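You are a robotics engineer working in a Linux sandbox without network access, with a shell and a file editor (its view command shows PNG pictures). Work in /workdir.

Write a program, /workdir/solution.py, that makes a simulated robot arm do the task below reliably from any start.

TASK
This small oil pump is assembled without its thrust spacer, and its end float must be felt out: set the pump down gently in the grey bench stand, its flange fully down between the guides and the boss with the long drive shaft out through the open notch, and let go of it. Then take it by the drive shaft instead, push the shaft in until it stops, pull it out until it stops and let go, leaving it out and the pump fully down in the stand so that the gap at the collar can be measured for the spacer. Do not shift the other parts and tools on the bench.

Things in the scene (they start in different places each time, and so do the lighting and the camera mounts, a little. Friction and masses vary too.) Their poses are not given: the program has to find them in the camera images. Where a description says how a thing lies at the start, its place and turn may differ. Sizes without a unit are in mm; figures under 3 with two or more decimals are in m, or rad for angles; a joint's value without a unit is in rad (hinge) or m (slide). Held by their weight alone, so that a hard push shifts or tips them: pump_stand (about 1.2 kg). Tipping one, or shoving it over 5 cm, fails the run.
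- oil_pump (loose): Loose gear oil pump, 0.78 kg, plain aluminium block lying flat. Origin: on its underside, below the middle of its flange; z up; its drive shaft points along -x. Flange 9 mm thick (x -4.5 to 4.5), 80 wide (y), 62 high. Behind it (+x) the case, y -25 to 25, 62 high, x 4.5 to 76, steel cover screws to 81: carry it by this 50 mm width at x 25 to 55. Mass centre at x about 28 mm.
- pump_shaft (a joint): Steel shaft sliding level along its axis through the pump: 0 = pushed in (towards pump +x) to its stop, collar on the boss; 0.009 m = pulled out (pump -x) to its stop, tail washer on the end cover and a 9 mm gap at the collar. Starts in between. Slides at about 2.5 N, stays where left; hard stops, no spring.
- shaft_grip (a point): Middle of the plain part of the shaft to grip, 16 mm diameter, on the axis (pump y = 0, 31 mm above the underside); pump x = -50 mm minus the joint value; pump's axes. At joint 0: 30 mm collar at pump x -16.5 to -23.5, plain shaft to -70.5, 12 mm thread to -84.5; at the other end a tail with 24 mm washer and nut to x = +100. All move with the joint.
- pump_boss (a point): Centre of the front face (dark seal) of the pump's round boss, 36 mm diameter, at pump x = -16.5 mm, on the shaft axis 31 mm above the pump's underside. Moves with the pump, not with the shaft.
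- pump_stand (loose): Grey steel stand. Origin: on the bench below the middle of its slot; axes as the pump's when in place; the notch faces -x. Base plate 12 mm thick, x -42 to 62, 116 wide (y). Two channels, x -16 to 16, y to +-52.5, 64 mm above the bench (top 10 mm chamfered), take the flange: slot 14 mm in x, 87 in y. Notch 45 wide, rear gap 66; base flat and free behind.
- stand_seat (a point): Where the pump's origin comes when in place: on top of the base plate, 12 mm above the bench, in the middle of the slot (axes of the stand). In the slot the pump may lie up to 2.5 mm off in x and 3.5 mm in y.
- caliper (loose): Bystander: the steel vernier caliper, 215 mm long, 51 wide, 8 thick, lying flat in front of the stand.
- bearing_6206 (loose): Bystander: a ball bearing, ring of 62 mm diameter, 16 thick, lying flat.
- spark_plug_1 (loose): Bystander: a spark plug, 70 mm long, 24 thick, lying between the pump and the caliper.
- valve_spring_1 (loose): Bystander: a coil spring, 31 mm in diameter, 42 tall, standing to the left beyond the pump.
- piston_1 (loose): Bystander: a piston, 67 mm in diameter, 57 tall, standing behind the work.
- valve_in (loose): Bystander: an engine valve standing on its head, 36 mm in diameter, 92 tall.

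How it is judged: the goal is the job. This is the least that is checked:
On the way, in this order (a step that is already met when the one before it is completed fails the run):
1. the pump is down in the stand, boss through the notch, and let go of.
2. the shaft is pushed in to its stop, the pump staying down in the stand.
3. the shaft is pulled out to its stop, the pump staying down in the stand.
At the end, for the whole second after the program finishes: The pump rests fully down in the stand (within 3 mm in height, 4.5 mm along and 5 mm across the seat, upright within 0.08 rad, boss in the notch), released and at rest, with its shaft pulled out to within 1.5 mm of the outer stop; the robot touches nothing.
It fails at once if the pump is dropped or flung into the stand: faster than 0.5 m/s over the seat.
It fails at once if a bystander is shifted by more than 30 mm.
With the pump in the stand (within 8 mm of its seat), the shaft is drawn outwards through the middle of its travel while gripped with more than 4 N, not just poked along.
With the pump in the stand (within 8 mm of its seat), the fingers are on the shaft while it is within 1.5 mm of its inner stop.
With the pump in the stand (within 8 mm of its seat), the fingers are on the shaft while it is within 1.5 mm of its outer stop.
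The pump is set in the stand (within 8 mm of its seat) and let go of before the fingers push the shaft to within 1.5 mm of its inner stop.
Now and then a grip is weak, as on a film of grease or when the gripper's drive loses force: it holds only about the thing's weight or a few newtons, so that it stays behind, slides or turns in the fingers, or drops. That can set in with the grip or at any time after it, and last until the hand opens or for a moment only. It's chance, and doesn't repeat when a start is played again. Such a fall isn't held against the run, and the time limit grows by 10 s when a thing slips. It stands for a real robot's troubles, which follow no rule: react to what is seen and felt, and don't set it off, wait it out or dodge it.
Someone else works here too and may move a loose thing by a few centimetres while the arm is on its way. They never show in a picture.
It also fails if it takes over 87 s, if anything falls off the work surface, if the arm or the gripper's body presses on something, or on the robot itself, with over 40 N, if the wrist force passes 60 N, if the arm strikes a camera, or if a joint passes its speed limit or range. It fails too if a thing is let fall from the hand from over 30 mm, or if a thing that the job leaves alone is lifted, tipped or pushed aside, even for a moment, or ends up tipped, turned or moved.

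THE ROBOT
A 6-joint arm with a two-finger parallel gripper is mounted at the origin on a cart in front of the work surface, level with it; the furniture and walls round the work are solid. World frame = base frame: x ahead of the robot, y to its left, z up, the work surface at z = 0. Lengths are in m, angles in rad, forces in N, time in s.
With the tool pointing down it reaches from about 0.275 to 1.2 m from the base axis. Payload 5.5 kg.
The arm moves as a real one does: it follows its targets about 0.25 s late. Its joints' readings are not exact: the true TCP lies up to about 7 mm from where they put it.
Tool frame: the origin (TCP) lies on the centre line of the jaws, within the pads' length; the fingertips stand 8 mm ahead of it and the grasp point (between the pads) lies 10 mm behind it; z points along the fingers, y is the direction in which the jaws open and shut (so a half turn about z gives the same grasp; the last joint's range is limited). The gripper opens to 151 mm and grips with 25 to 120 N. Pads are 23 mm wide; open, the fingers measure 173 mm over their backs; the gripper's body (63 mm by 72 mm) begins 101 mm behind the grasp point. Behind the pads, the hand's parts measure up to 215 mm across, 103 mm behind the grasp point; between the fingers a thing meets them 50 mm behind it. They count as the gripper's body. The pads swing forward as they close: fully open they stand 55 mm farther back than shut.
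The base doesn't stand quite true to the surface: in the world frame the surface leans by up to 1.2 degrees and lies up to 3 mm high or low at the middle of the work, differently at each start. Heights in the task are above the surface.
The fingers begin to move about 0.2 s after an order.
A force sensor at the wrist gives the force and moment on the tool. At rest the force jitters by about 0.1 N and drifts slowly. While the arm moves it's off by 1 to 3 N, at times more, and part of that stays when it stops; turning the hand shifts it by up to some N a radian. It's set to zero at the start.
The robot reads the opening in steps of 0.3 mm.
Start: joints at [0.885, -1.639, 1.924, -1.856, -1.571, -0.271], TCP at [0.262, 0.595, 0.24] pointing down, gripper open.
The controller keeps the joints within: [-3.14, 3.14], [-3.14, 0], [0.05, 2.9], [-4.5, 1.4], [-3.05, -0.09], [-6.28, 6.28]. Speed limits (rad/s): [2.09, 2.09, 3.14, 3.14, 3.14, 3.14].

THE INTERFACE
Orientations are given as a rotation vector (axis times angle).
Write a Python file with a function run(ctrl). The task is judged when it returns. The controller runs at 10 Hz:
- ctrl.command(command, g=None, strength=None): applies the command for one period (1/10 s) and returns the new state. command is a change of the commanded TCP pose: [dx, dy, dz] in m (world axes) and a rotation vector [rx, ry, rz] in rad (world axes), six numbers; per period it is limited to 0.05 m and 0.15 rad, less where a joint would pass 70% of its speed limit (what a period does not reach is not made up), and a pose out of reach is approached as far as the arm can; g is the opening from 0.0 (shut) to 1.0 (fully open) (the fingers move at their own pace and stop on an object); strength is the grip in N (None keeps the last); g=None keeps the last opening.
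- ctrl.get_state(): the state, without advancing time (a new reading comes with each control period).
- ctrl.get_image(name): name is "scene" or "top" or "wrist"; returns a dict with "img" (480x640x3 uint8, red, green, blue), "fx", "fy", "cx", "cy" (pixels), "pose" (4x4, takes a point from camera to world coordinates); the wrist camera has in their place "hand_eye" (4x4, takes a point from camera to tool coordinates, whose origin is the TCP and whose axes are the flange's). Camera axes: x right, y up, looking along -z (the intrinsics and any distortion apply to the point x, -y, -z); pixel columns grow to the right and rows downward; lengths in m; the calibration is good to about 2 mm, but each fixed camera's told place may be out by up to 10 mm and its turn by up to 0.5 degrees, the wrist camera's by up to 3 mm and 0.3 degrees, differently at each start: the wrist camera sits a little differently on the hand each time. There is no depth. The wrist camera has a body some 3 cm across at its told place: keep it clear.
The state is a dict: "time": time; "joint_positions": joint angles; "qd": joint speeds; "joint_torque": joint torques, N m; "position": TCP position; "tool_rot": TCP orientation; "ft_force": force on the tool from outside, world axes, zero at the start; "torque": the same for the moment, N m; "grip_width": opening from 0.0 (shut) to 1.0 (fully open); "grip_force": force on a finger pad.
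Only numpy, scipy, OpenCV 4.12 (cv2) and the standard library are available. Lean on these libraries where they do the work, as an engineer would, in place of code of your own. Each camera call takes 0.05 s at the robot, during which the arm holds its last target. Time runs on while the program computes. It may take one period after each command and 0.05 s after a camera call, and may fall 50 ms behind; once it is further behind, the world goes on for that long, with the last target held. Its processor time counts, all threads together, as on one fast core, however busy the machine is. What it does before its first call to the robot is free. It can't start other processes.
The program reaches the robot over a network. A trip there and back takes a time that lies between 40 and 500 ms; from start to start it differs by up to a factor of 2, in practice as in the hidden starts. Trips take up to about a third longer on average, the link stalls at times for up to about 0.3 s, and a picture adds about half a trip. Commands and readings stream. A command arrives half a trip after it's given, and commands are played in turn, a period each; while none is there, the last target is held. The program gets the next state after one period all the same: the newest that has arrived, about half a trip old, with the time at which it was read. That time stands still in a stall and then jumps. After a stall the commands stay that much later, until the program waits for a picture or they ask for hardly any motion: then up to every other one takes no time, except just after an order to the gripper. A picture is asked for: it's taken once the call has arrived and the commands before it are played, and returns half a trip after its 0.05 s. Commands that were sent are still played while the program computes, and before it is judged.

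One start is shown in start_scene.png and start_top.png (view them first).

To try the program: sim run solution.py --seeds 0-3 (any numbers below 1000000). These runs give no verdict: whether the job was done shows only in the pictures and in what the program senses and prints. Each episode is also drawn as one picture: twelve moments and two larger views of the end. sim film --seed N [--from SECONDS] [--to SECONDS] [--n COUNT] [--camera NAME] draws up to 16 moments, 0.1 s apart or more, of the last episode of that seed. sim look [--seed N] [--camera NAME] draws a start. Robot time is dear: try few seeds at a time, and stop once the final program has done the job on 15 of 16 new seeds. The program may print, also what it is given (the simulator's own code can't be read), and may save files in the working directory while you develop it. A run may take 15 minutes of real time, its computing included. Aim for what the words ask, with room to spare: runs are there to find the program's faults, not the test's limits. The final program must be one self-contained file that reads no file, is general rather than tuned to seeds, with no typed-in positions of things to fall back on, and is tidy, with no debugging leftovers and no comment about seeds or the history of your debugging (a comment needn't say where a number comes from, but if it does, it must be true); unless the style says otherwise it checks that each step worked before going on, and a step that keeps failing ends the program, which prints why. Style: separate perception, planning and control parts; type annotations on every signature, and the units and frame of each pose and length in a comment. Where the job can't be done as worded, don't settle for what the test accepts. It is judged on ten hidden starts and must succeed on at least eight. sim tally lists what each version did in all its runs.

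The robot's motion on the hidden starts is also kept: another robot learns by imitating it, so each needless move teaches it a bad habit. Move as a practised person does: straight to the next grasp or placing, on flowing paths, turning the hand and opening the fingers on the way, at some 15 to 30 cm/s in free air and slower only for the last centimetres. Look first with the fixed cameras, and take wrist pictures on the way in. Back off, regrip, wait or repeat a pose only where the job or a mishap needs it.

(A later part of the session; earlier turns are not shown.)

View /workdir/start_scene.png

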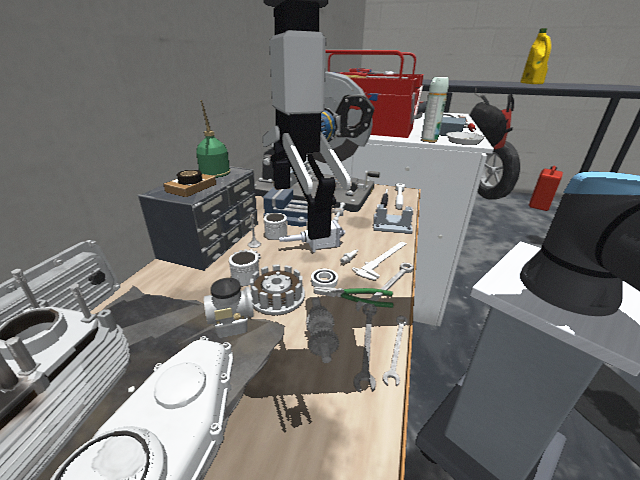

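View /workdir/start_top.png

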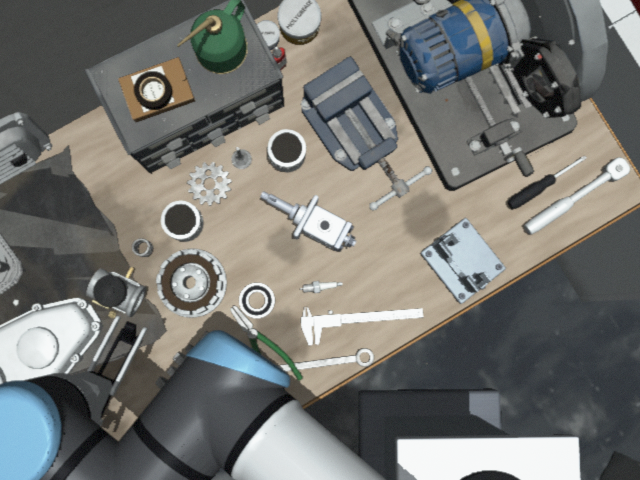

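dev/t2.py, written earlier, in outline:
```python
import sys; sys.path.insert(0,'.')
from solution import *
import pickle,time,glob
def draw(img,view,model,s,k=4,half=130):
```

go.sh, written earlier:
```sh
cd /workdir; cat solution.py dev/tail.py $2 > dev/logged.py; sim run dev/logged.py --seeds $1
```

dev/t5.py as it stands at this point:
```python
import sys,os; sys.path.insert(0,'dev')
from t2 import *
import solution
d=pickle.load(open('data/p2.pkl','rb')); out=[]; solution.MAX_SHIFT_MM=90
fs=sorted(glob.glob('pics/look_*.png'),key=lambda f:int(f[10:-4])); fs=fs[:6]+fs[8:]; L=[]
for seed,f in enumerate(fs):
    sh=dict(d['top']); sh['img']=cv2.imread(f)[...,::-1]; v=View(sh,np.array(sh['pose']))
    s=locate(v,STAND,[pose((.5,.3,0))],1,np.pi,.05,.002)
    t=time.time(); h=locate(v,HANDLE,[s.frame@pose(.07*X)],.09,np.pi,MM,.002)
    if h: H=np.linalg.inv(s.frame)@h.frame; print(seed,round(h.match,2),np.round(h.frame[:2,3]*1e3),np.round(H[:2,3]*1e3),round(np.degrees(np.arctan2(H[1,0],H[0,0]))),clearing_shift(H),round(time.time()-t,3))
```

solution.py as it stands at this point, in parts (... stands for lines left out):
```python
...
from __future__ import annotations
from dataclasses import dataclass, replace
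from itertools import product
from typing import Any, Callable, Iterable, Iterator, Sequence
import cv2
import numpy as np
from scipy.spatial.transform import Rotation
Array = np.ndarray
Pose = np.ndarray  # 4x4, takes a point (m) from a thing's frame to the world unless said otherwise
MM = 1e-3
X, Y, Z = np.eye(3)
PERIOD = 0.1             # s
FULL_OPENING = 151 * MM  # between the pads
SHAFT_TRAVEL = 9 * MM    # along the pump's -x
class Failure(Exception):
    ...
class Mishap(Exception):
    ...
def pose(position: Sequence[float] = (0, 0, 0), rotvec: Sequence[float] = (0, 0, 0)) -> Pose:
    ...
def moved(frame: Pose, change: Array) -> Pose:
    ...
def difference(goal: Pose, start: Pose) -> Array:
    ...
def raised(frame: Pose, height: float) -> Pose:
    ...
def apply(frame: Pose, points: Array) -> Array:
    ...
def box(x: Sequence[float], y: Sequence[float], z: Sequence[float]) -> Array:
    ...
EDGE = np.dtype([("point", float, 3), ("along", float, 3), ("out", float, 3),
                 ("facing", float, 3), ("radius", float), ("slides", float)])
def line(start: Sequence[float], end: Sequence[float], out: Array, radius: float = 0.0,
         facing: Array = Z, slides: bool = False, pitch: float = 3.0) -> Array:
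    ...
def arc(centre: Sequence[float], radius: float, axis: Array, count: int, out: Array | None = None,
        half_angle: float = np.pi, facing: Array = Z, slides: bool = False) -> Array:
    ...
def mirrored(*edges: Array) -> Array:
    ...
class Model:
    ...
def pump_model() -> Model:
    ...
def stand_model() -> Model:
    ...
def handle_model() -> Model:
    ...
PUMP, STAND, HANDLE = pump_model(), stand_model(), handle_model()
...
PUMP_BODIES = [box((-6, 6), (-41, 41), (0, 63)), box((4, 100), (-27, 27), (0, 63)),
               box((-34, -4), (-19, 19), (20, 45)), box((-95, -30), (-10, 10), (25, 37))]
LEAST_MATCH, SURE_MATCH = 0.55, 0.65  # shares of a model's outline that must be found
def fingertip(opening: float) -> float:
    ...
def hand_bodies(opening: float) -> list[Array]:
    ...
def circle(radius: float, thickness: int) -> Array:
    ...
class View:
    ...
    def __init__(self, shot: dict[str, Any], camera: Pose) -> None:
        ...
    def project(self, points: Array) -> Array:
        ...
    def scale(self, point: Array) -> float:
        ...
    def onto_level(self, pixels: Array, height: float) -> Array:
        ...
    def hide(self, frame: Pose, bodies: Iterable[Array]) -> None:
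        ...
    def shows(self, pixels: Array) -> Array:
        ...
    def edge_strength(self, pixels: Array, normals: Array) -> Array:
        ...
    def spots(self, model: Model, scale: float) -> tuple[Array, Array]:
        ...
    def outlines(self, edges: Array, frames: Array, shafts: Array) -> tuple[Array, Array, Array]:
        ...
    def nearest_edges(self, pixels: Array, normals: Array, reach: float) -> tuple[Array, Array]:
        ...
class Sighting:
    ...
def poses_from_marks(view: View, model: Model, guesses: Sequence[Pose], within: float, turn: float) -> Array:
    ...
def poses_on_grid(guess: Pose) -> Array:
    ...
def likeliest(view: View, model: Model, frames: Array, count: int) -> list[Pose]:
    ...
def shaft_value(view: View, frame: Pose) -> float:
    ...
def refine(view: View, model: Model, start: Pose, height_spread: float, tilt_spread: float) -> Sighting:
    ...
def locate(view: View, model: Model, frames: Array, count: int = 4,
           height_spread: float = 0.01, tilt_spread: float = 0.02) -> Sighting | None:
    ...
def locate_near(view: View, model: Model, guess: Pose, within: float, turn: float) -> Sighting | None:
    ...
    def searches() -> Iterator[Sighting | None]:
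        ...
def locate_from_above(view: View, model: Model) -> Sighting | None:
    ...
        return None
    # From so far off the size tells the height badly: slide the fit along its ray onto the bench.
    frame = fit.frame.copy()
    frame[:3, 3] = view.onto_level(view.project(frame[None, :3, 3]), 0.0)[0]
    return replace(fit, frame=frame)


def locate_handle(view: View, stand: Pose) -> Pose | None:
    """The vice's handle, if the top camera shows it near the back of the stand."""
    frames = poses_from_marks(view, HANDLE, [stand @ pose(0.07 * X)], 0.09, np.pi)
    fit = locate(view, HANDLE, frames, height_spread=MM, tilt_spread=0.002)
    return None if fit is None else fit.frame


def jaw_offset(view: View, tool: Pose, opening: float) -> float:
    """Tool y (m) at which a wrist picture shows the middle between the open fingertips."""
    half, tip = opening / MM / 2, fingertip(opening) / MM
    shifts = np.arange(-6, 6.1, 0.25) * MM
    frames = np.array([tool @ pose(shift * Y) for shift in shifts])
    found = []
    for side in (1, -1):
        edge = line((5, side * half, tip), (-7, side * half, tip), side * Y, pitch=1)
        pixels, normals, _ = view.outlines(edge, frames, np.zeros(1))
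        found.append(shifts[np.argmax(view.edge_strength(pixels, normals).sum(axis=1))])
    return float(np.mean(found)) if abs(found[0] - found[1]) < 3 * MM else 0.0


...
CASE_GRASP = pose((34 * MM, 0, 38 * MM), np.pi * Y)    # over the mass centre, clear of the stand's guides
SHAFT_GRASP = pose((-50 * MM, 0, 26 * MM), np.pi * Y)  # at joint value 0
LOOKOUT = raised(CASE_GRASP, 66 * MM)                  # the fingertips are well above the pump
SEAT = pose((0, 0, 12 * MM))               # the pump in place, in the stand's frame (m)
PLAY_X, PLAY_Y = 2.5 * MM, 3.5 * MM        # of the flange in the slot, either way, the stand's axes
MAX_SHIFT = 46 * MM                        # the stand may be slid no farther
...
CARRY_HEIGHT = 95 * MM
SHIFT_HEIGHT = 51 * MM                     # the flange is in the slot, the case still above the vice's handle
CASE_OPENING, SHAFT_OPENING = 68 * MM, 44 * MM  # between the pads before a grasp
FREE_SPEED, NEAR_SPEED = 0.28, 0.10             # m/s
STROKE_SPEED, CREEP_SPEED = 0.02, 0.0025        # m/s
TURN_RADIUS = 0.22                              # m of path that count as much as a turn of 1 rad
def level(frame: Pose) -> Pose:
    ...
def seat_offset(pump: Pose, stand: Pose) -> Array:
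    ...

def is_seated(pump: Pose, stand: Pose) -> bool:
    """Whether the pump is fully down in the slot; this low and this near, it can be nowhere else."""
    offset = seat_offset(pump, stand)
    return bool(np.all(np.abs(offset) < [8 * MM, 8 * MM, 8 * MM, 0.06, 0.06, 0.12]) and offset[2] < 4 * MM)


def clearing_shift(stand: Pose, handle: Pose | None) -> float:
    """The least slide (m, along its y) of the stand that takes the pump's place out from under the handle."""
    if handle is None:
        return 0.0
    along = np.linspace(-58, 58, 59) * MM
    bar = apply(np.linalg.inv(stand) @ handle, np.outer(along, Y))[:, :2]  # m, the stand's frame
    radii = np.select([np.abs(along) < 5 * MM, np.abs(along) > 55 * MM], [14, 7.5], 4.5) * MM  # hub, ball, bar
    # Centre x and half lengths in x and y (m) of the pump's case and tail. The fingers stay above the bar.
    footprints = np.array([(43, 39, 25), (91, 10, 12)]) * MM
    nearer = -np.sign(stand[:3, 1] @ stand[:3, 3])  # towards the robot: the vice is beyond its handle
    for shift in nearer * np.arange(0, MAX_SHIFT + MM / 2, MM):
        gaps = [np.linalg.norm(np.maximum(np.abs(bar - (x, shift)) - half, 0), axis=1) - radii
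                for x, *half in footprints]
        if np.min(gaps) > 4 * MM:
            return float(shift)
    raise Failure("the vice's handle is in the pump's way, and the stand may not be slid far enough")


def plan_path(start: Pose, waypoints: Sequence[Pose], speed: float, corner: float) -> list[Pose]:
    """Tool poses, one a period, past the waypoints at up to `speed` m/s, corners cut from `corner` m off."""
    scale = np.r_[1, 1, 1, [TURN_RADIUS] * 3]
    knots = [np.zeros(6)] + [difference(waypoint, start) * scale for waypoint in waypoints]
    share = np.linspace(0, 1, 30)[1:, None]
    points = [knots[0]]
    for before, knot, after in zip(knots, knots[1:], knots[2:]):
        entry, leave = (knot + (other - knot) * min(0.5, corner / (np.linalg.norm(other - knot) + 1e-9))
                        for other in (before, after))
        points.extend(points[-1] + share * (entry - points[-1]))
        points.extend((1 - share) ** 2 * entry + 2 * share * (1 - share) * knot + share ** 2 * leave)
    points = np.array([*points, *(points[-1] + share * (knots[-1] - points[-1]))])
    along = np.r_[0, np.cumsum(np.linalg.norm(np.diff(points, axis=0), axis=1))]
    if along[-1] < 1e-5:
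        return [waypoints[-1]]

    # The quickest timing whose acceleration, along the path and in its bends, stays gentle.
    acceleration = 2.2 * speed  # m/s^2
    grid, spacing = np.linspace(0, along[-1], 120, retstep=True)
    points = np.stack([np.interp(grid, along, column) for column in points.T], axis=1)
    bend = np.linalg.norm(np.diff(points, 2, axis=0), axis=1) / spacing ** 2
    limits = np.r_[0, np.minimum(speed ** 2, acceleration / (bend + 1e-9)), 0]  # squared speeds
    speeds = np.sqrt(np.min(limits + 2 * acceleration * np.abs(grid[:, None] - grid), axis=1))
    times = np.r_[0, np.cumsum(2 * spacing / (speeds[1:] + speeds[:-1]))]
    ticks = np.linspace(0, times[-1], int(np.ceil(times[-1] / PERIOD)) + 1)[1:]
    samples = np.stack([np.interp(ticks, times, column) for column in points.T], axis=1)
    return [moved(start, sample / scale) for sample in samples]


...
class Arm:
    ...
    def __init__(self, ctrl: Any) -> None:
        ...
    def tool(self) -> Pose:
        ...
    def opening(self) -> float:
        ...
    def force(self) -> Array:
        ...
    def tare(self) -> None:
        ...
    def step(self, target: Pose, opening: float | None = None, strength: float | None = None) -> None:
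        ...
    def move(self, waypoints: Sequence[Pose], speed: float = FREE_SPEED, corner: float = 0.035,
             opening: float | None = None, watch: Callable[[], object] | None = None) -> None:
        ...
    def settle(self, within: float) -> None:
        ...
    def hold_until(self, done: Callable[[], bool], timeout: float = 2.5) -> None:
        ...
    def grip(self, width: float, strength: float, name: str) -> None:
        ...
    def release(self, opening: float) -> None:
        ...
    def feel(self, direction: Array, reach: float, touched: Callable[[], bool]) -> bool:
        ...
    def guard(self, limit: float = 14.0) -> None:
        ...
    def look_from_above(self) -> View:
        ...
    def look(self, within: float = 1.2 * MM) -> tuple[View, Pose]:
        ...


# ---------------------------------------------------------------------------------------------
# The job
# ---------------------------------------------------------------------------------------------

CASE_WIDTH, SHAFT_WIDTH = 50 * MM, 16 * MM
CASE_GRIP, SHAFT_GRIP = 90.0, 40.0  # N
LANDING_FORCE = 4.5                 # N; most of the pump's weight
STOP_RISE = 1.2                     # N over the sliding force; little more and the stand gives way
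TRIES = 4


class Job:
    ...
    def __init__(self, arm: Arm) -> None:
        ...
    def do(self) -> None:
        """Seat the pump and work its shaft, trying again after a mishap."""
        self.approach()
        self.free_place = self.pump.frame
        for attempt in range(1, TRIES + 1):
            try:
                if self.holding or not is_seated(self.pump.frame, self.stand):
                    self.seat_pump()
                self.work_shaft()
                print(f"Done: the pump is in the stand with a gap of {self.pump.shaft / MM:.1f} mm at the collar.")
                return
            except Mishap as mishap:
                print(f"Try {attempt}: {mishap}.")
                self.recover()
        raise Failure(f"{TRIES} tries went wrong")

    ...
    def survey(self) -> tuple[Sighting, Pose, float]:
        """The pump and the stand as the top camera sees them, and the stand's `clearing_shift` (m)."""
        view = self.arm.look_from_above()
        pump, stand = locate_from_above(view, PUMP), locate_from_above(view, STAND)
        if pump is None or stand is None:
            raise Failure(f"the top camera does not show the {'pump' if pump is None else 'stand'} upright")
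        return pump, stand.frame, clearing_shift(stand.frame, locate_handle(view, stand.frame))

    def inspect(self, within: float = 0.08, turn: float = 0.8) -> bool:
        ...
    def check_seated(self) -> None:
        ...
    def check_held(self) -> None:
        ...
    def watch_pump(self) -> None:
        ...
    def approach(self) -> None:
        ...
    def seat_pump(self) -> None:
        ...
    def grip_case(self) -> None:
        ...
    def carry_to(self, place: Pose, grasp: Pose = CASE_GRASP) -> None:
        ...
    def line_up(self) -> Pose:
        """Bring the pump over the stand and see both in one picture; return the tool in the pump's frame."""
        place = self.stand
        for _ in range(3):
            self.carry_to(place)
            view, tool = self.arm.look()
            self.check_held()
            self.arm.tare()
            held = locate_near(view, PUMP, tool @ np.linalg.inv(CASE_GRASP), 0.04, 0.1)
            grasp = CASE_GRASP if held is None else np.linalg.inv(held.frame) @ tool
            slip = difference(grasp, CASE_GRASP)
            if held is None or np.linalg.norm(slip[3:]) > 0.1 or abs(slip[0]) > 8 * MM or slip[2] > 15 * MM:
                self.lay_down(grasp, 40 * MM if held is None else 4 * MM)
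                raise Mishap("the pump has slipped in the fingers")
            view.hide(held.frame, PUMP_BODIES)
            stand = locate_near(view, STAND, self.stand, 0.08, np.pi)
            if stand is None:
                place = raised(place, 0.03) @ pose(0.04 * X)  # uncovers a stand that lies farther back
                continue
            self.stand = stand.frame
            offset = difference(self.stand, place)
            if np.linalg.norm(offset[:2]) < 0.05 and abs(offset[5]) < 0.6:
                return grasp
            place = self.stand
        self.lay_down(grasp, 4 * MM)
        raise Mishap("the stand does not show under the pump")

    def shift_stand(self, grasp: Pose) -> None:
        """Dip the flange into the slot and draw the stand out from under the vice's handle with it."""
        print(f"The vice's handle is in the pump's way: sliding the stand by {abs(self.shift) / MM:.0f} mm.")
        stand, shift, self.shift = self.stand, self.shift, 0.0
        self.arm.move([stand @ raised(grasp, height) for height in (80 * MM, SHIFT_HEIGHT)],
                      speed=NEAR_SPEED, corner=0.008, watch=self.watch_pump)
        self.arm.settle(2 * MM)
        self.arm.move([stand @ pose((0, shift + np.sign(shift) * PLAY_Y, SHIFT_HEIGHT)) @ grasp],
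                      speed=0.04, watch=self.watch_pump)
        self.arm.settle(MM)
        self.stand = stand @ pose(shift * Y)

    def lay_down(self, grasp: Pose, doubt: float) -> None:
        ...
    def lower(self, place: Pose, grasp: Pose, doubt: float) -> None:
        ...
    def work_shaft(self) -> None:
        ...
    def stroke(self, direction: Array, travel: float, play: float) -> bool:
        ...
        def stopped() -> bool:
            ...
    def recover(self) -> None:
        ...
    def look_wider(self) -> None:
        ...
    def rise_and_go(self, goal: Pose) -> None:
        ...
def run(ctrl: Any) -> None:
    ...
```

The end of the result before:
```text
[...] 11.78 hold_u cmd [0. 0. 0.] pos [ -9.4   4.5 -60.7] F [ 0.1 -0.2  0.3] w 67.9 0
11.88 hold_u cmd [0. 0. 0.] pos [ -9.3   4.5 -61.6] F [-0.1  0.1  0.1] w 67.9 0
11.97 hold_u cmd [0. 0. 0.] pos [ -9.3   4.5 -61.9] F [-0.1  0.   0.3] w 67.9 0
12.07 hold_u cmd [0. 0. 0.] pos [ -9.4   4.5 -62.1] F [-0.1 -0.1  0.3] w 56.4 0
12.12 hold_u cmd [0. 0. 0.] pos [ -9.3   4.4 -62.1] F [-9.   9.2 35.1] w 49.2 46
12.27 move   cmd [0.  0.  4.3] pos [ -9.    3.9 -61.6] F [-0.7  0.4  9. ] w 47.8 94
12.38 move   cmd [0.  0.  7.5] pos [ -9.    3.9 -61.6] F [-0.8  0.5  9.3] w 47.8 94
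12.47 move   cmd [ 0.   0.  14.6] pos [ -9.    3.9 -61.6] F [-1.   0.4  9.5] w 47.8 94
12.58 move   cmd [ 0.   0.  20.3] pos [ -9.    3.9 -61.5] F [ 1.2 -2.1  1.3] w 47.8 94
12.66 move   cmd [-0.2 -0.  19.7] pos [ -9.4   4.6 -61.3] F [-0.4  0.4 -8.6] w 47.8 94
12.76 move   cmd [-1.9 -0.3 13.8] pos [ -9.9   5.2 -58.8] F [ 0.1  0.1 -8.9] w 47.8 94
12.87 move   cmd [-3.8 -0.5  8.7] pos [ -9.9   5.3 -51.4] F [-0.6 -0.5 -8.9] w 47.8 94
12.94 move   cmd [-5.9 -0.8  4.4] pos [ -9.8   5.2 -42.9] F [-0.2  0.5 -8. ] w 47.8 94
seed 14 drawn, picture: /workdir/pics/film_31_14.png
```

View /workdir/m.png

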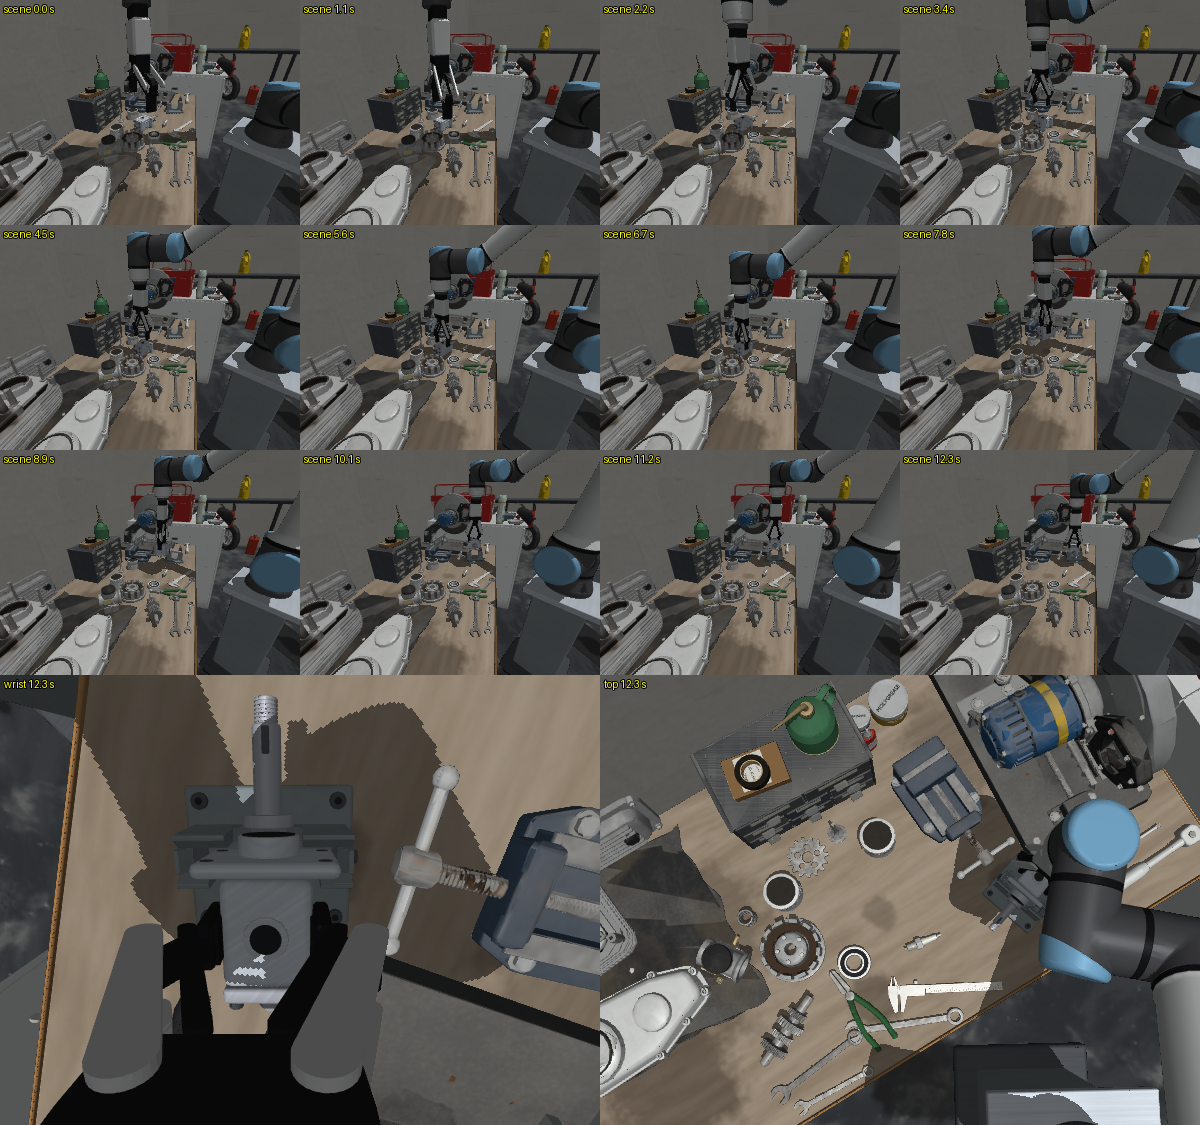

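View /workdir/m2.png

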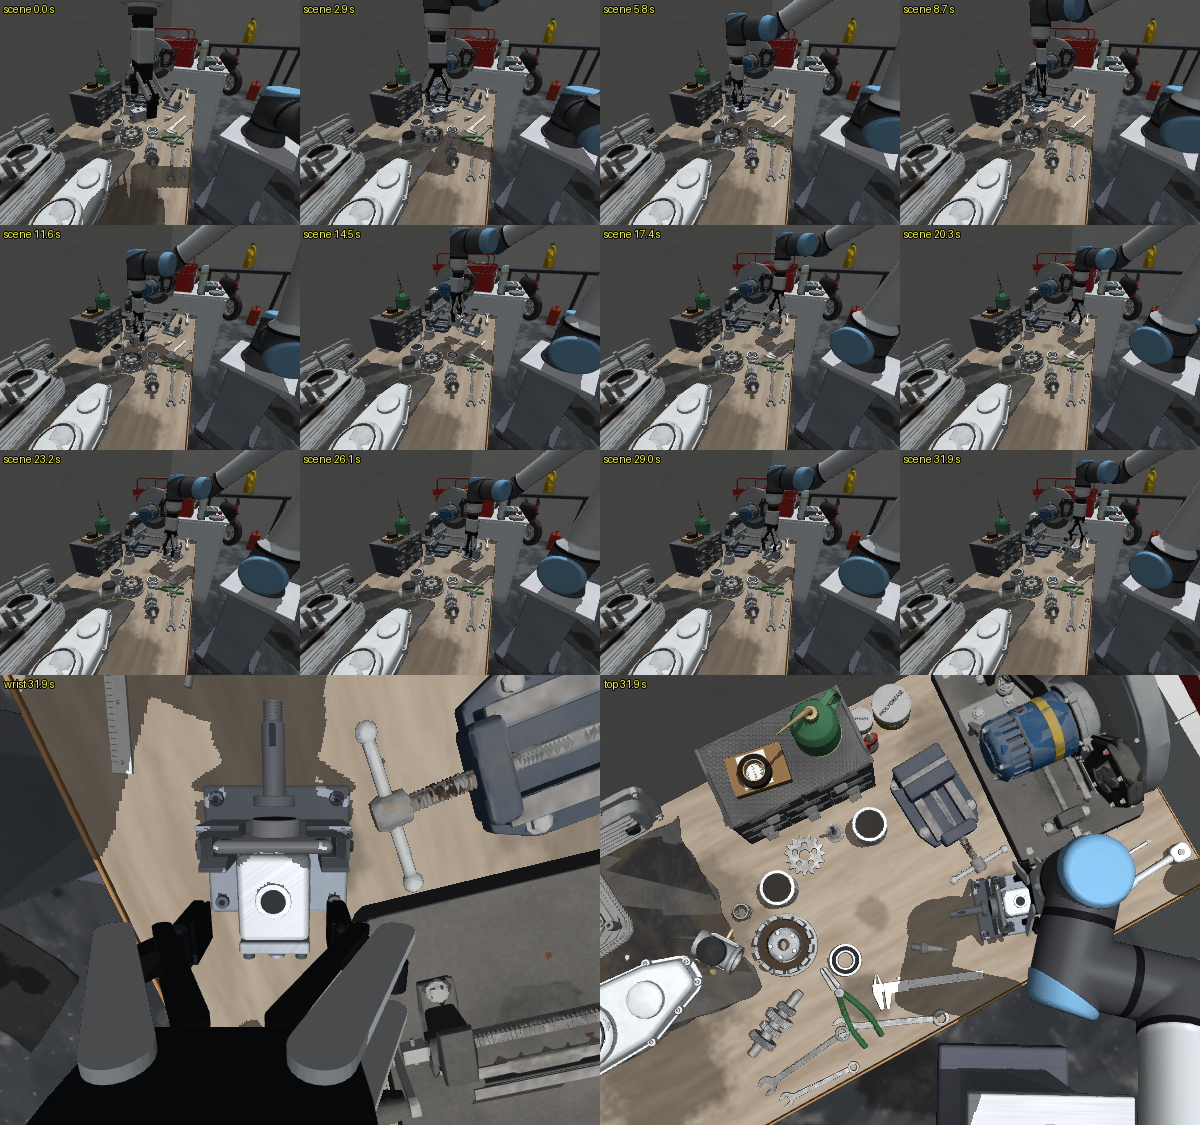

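```bash
cd /workdir; python3 - <<'E'
s=open('solution.py').read()
def between(a,b,new):
    global s
    i=s.index(a); j=s.index(b,i); s=s[:i]+new+s[j:]
def rep(a,b):
    global s
    assert a in s,a
    s=s.replace(a,b)
between("def locate_handle(","def jaw_offset(",'''def locate_stand(view: View, guess: Pose) -> Sighting | None:
    """The stand under the held pump; as its base is symmetric, it counts as turned round only if clearly so."""
    fit = locate_near(view, STAND, guess, 0.08, 0.8)
    turned = locate(view, STAND, poses_from_marks(view, STAND, [guess @ pose(20 * MM * X, np.pi * Z)], 0.08, 0.8))
    return turned if fit is None or turned is not None and turned.match > fit.match + 0.1 else fit


def handle_discs(view: View, stand: Pose) -> Array:
    """Discs (x, y, radius; m, the stand's frame) that cover the vice's handle if it is behind the stand."""
    frames = poses_from_marks(view, HANDLE, [stand @ pose(0.07 * X)], 0.09, np.pi)
    fit = locate(view, HANDLE, frames, height_spread=MM, tilt_spread=0.002)
    if fit is None:
        return np.empty((0, 3))
    along = np.linspace(-58, 58, 59)  # mm
    bar = apply(np.linalg.inv(stand) @ fit.frame, np.outer(along, Y) * MM)
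    return np.c_[bar[:, :2], np.select([np.abs(along) < 5, np.abs(along) > 55], [14, 7.5], 4.5) * MM]


def bulk_discs(view: View, stand: Pose) -> Array:
    """Discs (as in `handle_discs`) that cover what is wide and not bench behind the stand, like a machine's base."""
    grid = np.dstack(np.meshgrid(np.arange(66, 170), np.arange(-110, 130), 0)) * MM  # the stand's frame
    warmth = cv2.remap(view.warmth, np.float32(view.project(apply(stand, grid))), None, cv2.INTER_LINEAR)
    foreign = np.uint8(warmth < np.percentile(warmth, 80) - 0.12)
    wide = cv2.morphologyEx(foreign, cv2.MORPH_OPEN, circle(17, cv2.FILLED), borderValue=0)
    points = grid[cv2.morphologyEx(wide, cv2.MORPH_GRADIENT, np.ones((2, 2), np.uint8), borderValue=0) > 0]
    return np.c_[points[:, :2], np.full(len(points), 2 * MM)]


''')
between("def clearing_shift(","\n\ndef plan_path",'''def clearing_shift(stand: Pose, obstacles: Array) -> float:
    """The least slide (m, along its y) of the stand that leaves room for the pump in it.

    The obstacles are discs (x, y, radius; m, the stand's frame).
    """
    # Centre x and half lengths in x and y (m) of the pump's case and tail. The fingers stay higher up.
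    footprints = np.array([(43, 39, 25), (91, 10, 12)]) * MM
    nearer = -np.sign(stand[:3, 1] @ stand[:3, 3])  # towards the robot: the machines stand farther off
    for shift in nearer * np.arange(0, MAX_SHIFT + MM / 2, MM):
        gaps = [np.linalg.norm(np.maximum(np.abs(obstacles[:, :2] - (x, shift)) - half, 0), axis=1) - obstacles[:, 2]
                for x, *half in footprints]
        if np.all(np.array(gaps) > 4 * MM):
            return float(shift)
    raise Failure("something fixed is in the pump's way, and the stand may not be slid far enough")
''')
rep("        return pump, stand.frame, clearing_shift(stand.frame, locate_handle(view, stand.frame))","        obstacles = np.r_[handle_discs(view, stand.frame), bulk_discs(view, stand.frame)]\n        return pump, stand.frame, clearing_shift(stand.frame, obstacles)")
rep("locate_near(view, STAND, self.stand, 0.08, np.pi)","locate_stand(view, self.stand)")
rep("draw the stand out from under the vice's handle with it","draw the stand clear of what is behind it")
rep("The vice's handle is in the pump's way: sliding","Something is in the pump's way: sliding")
rep("            self.carry_to(place)\n","            self.carry_to(place @ pose(8 * MM * X))  # a little to the rear, to show more of the stand\n")
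rep("CASE_GRIP, SHAFT_GRIP = 90.0","CASE_GRIP, SHAFT_GRIP = 75.0")
open('solution.py','w').write(s)
E
cat > dev/t5.py <<'E'
import sys,os; sys.path.insert(0,'dev')
from t2 import *
import solution
d=pickle.load(open('data/p2.pkl','rb')); out=[]; solution.MAX_SHIFT=.09
fs=sorted(glob.glob('pics/look_*.png'),key=lambda f:int(f[10:-4])); fs=fs[:6]+fs[8:]; L=[]
for seed,f in enumerate(fs):
    sh=dict(d['top']); sh['img']=cv2.imread(f)[...,::-1]; v=View(sh,np.array(sh['pose']))
    s=locate(v,STAND,poses_from_marks(v,STAND,[pose((.5,.3,0))],1,np.pi),4,.05,.002)
    H,B=handle_discs(v,s.frame),bulk_discs(v,s.frame)
    gap=min([np.min(np.linalg.norm(np.maximum(np.abs(B[:,:2]-(x,0))-h,0),axis=1)) for x,*h in np.array([(43,39,25),(91,10,12)])*MM]) if len(B) else 1
    try: c=clearing_shift(s.frame,np.r_[H,B])
    except Failure: c=9
    if c or gap<.022:
        print(seed,'gap %.1f shift %.0f'%(gap*1e3,c*1e3))
        g=np.stack(np.meshgrid(np.arange(-50,180),np.arange(130,-110,-1)),-1)*1e-3; g=np.dstack([g,np.full(g.shape[:2],0)])
        a=cv2.remap(np.ascontiguousarray(sh['img'][...,::-1]),np.float32(v.project(apply(s.frame,g))),None,cv2.INTER_LINEAR)
        for x0,x1,y in ((4,81,25),(81,100,12)): cv2.rectangle(a,(x0+50,130-y),(x1+50,130+y),(0,0,255))
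        for x,y,r in np.r_[H,B]*1e3: a[min(239,max(0,130-round(y))),min(229,round(x)+50)]=(0,255,0)
        cv2.putText(a,f'{seed} {c*1e3:.0f}',(2,14),0,.5,(0,255,0),2); out.append(a)
while len(out)%7: out.append(out[0]*0)
cv2.imwrite('m.png',np.vstack([np.hstack(out[i:i+7]) for i in range(0,len(out),7)]))
D=pickle.load(open('data/run_18623.pkl','rb'))
for i,isp,cam,clear,fit in D['fits']:
    if i==2 and not isp:
        v=View(D['pics'][i][1],cam); v.clear=clear; print(show(locate_stand(v,pose((.449,.099,0),(0,0,np.radians(-59.7))))))
E
python3 dev/t5.py
```

View /workdir/m.png

```text
9 gap 5.7 shift -1
13 gap 65.0 shift -33
14 gap 2.2 shift -6
75 gap 70.0 shift -21
76 gap 57.3 shift -24
89 gap 34.2 shift -51
93 gap 12.4 shift -0
110 gap 11.0 shift -0
[459.   85.6  -2.5] yaw -60.20 n [-0.08 -0.46] j 4.50 m 0.87
```

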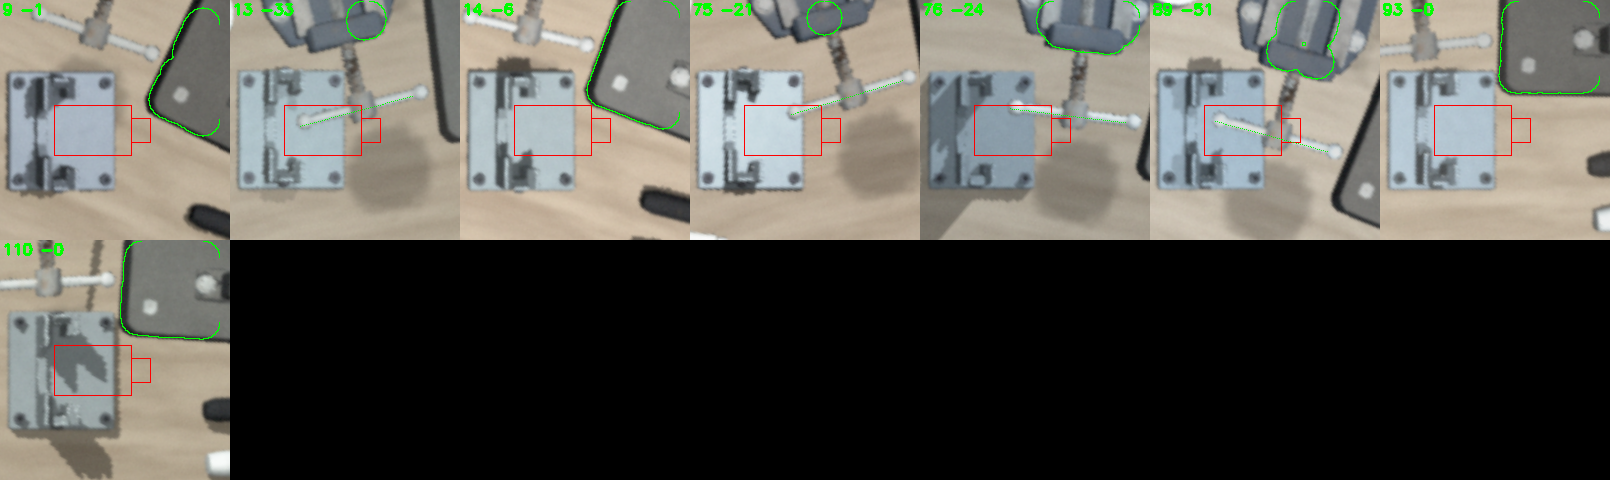

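```bash
cd /workdir; python3 - <<'E'
s=open('solution.py').read()
s=s.replace("np.full(len(points), 2 * MM)]","np.full(len(points), 5 * MM)]  # the opening has rounded its corners off")
s=s.replace("            return float(shift)\n","            return float(np.clip(shift + np.sign(shift) * 4 * MM, -MAX_SHIFT, MAX_SHIFT))  # with some to spare\n")
s=s.replace('"""The least slide (m, along its y)','"""The slide (m, along its y)')
open('solution.py','w').write(s)
E
cat > dev/sum.sh <<'E'
grep -E "^seed.*(ran|stopped|error)|peaks|Try|Done|Stopped|None|False|sliding|Error|tag" $1 | sed 's/(forces smoothed.*limit)//; s/Done: the pump is in the stand with a//' | awk '/^seed/{printf "\n"} {gsub(/^ +/,""); printf "%s | ",$0}'; echo
E
for s in 14 110 96 24; do bash dev/go.sh $s; done > out3.txt; bash dev/sum.sh out3.txt; bash dev/go.sh 26-37 > out4.txt; bash dev/sum.sh out4.txt
```

```text

seed 14: ran (30.65 s, 0.71 s of it while the program computed) | peaks : {'wrist_N': 16.92, 'joint_speed': 0.29} | Something is in the pump's way: sliding the stand by 14 mm. | gap of 9.0 mm at the collar. | tag 52974 | 
seed 110: ran (24.82 s, 0.45 s of it while the program computed) | peaks : {'wrist_N': 13.14, 'joint_speed': 0.34} | gap of 9.3 mm at the collar. | tag 3701 | 
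seed 96: ran (24.82 s, 0.49 s of it while the program computed) | peaks : {'wrist_N': 12.48, 'joint_speed': 0.33} | gap of 9.0 mm at the collar. | tag 97535 | 
seed 24: ran (24.07 s, 0.62 s of it while the program computed) | peaks : {'wrist_N': 17.87, 'joint_speed': 0.38}; upsets: ['oil_pump was moved 35 mm at 2.0 s'] | gap of 9.2 mm at the collar. | tag 18623 | 

seed 26: ran (27.25 s, 0.4 s of it while the program computed) | peaks : {'wrist_N': 16.29, 'joint_speed': 0.41} | gap of 9.1 mm at the collar. | tag 20225 | 
seed 27: ran (25.31 s, 0.48 s of it while the program computed) | peaks : {'wrist_N': 13.81, 'joint_speed': 0.43}; upsets: ['oil_pump was moved 32 mm at 1.9 s'] | gap of 9.4 mm at the collar. | tag 44444 | 
seed 28: ran (27.34 s, 0.6 s of it while the program computed) | peaks : {'wrist_N': 15.04, 'joint_speed': 0.44} | gap of 9.0 mm at the collar. | tag 66790 | 
seed 29: ran (25.12 s, 0.56 s of it while the program computed) | peaks : {'wrist_N': 11.74, 'joint_speed': 0.38} | gap of 8.9 mm at the collar. | tag 26418 | 
seed 30: ran (24.97 s, 0.48 s of it while the program computed) | peaks : {'wrist_N': 12.51, 'joint_speed': 0.37} | gap of 9.3 mm at the collar. | tag 62435 | 
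seed 31: ran (27.6 s, 0.61 s of it while the program computed) | peaks : {'wrist_N': 14.28, 'joint_speed': 0.41}; upsets: ['oil_pump was moved 18 mm at 3.3 s'] | gap of 9.4 mm at the collar. | tag 75405 | 
seed 32: ran (27.62 s, 0.65 s of it while the program computed) | peaks : {'wrist_N': 20.8, 'joint_speed': 0.39} | gap of 9.3 mm at the collar. | tag 37949 | 
seed 33: ran (26.5 s, 0.53 s of it while the program computed) | peaks : {'wrist_N': 21.62, 'joint_speed': 0.42}; upsets: ['oil_pump was moved 18 mm at 3.4 s'] | gap of 9.4 mm at the collar. | tag 42102 | 
seed 34: ran (26.02 s, 0.4 s of it while the program computed) | peaks : {'wrist_N': 13.93, 'joint_speed': 0.43} | gap of 9.1 mm at the collar. | tag 54454 | 
seed 35: ran (26.4 s, 0.47 s of it while the program computed) | peaks : {'wrist_N': 14.93, 'joint_speed': 0.32}; upsets: ['oil_pump was moved 22 mm at 2.2 s'] | gap of 9.2 mm at the collar. | tag 10872 | 
seed 36: ran (26.36 s, 0.58 s of it while the program computed) | peaks : {'wrist_N': 19.62, 'joint_speed': 0.35} | gap of 9.1 mm at the collar. | tag 11135 | 
seed 37: ran (26.07 s, 0.66 s of it while the program computed) | peaks : {'wrist_N': 21.17, 'joint_speed': 0.37} | gap of 9.2 mm at the collar. | tag 32877 |
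```

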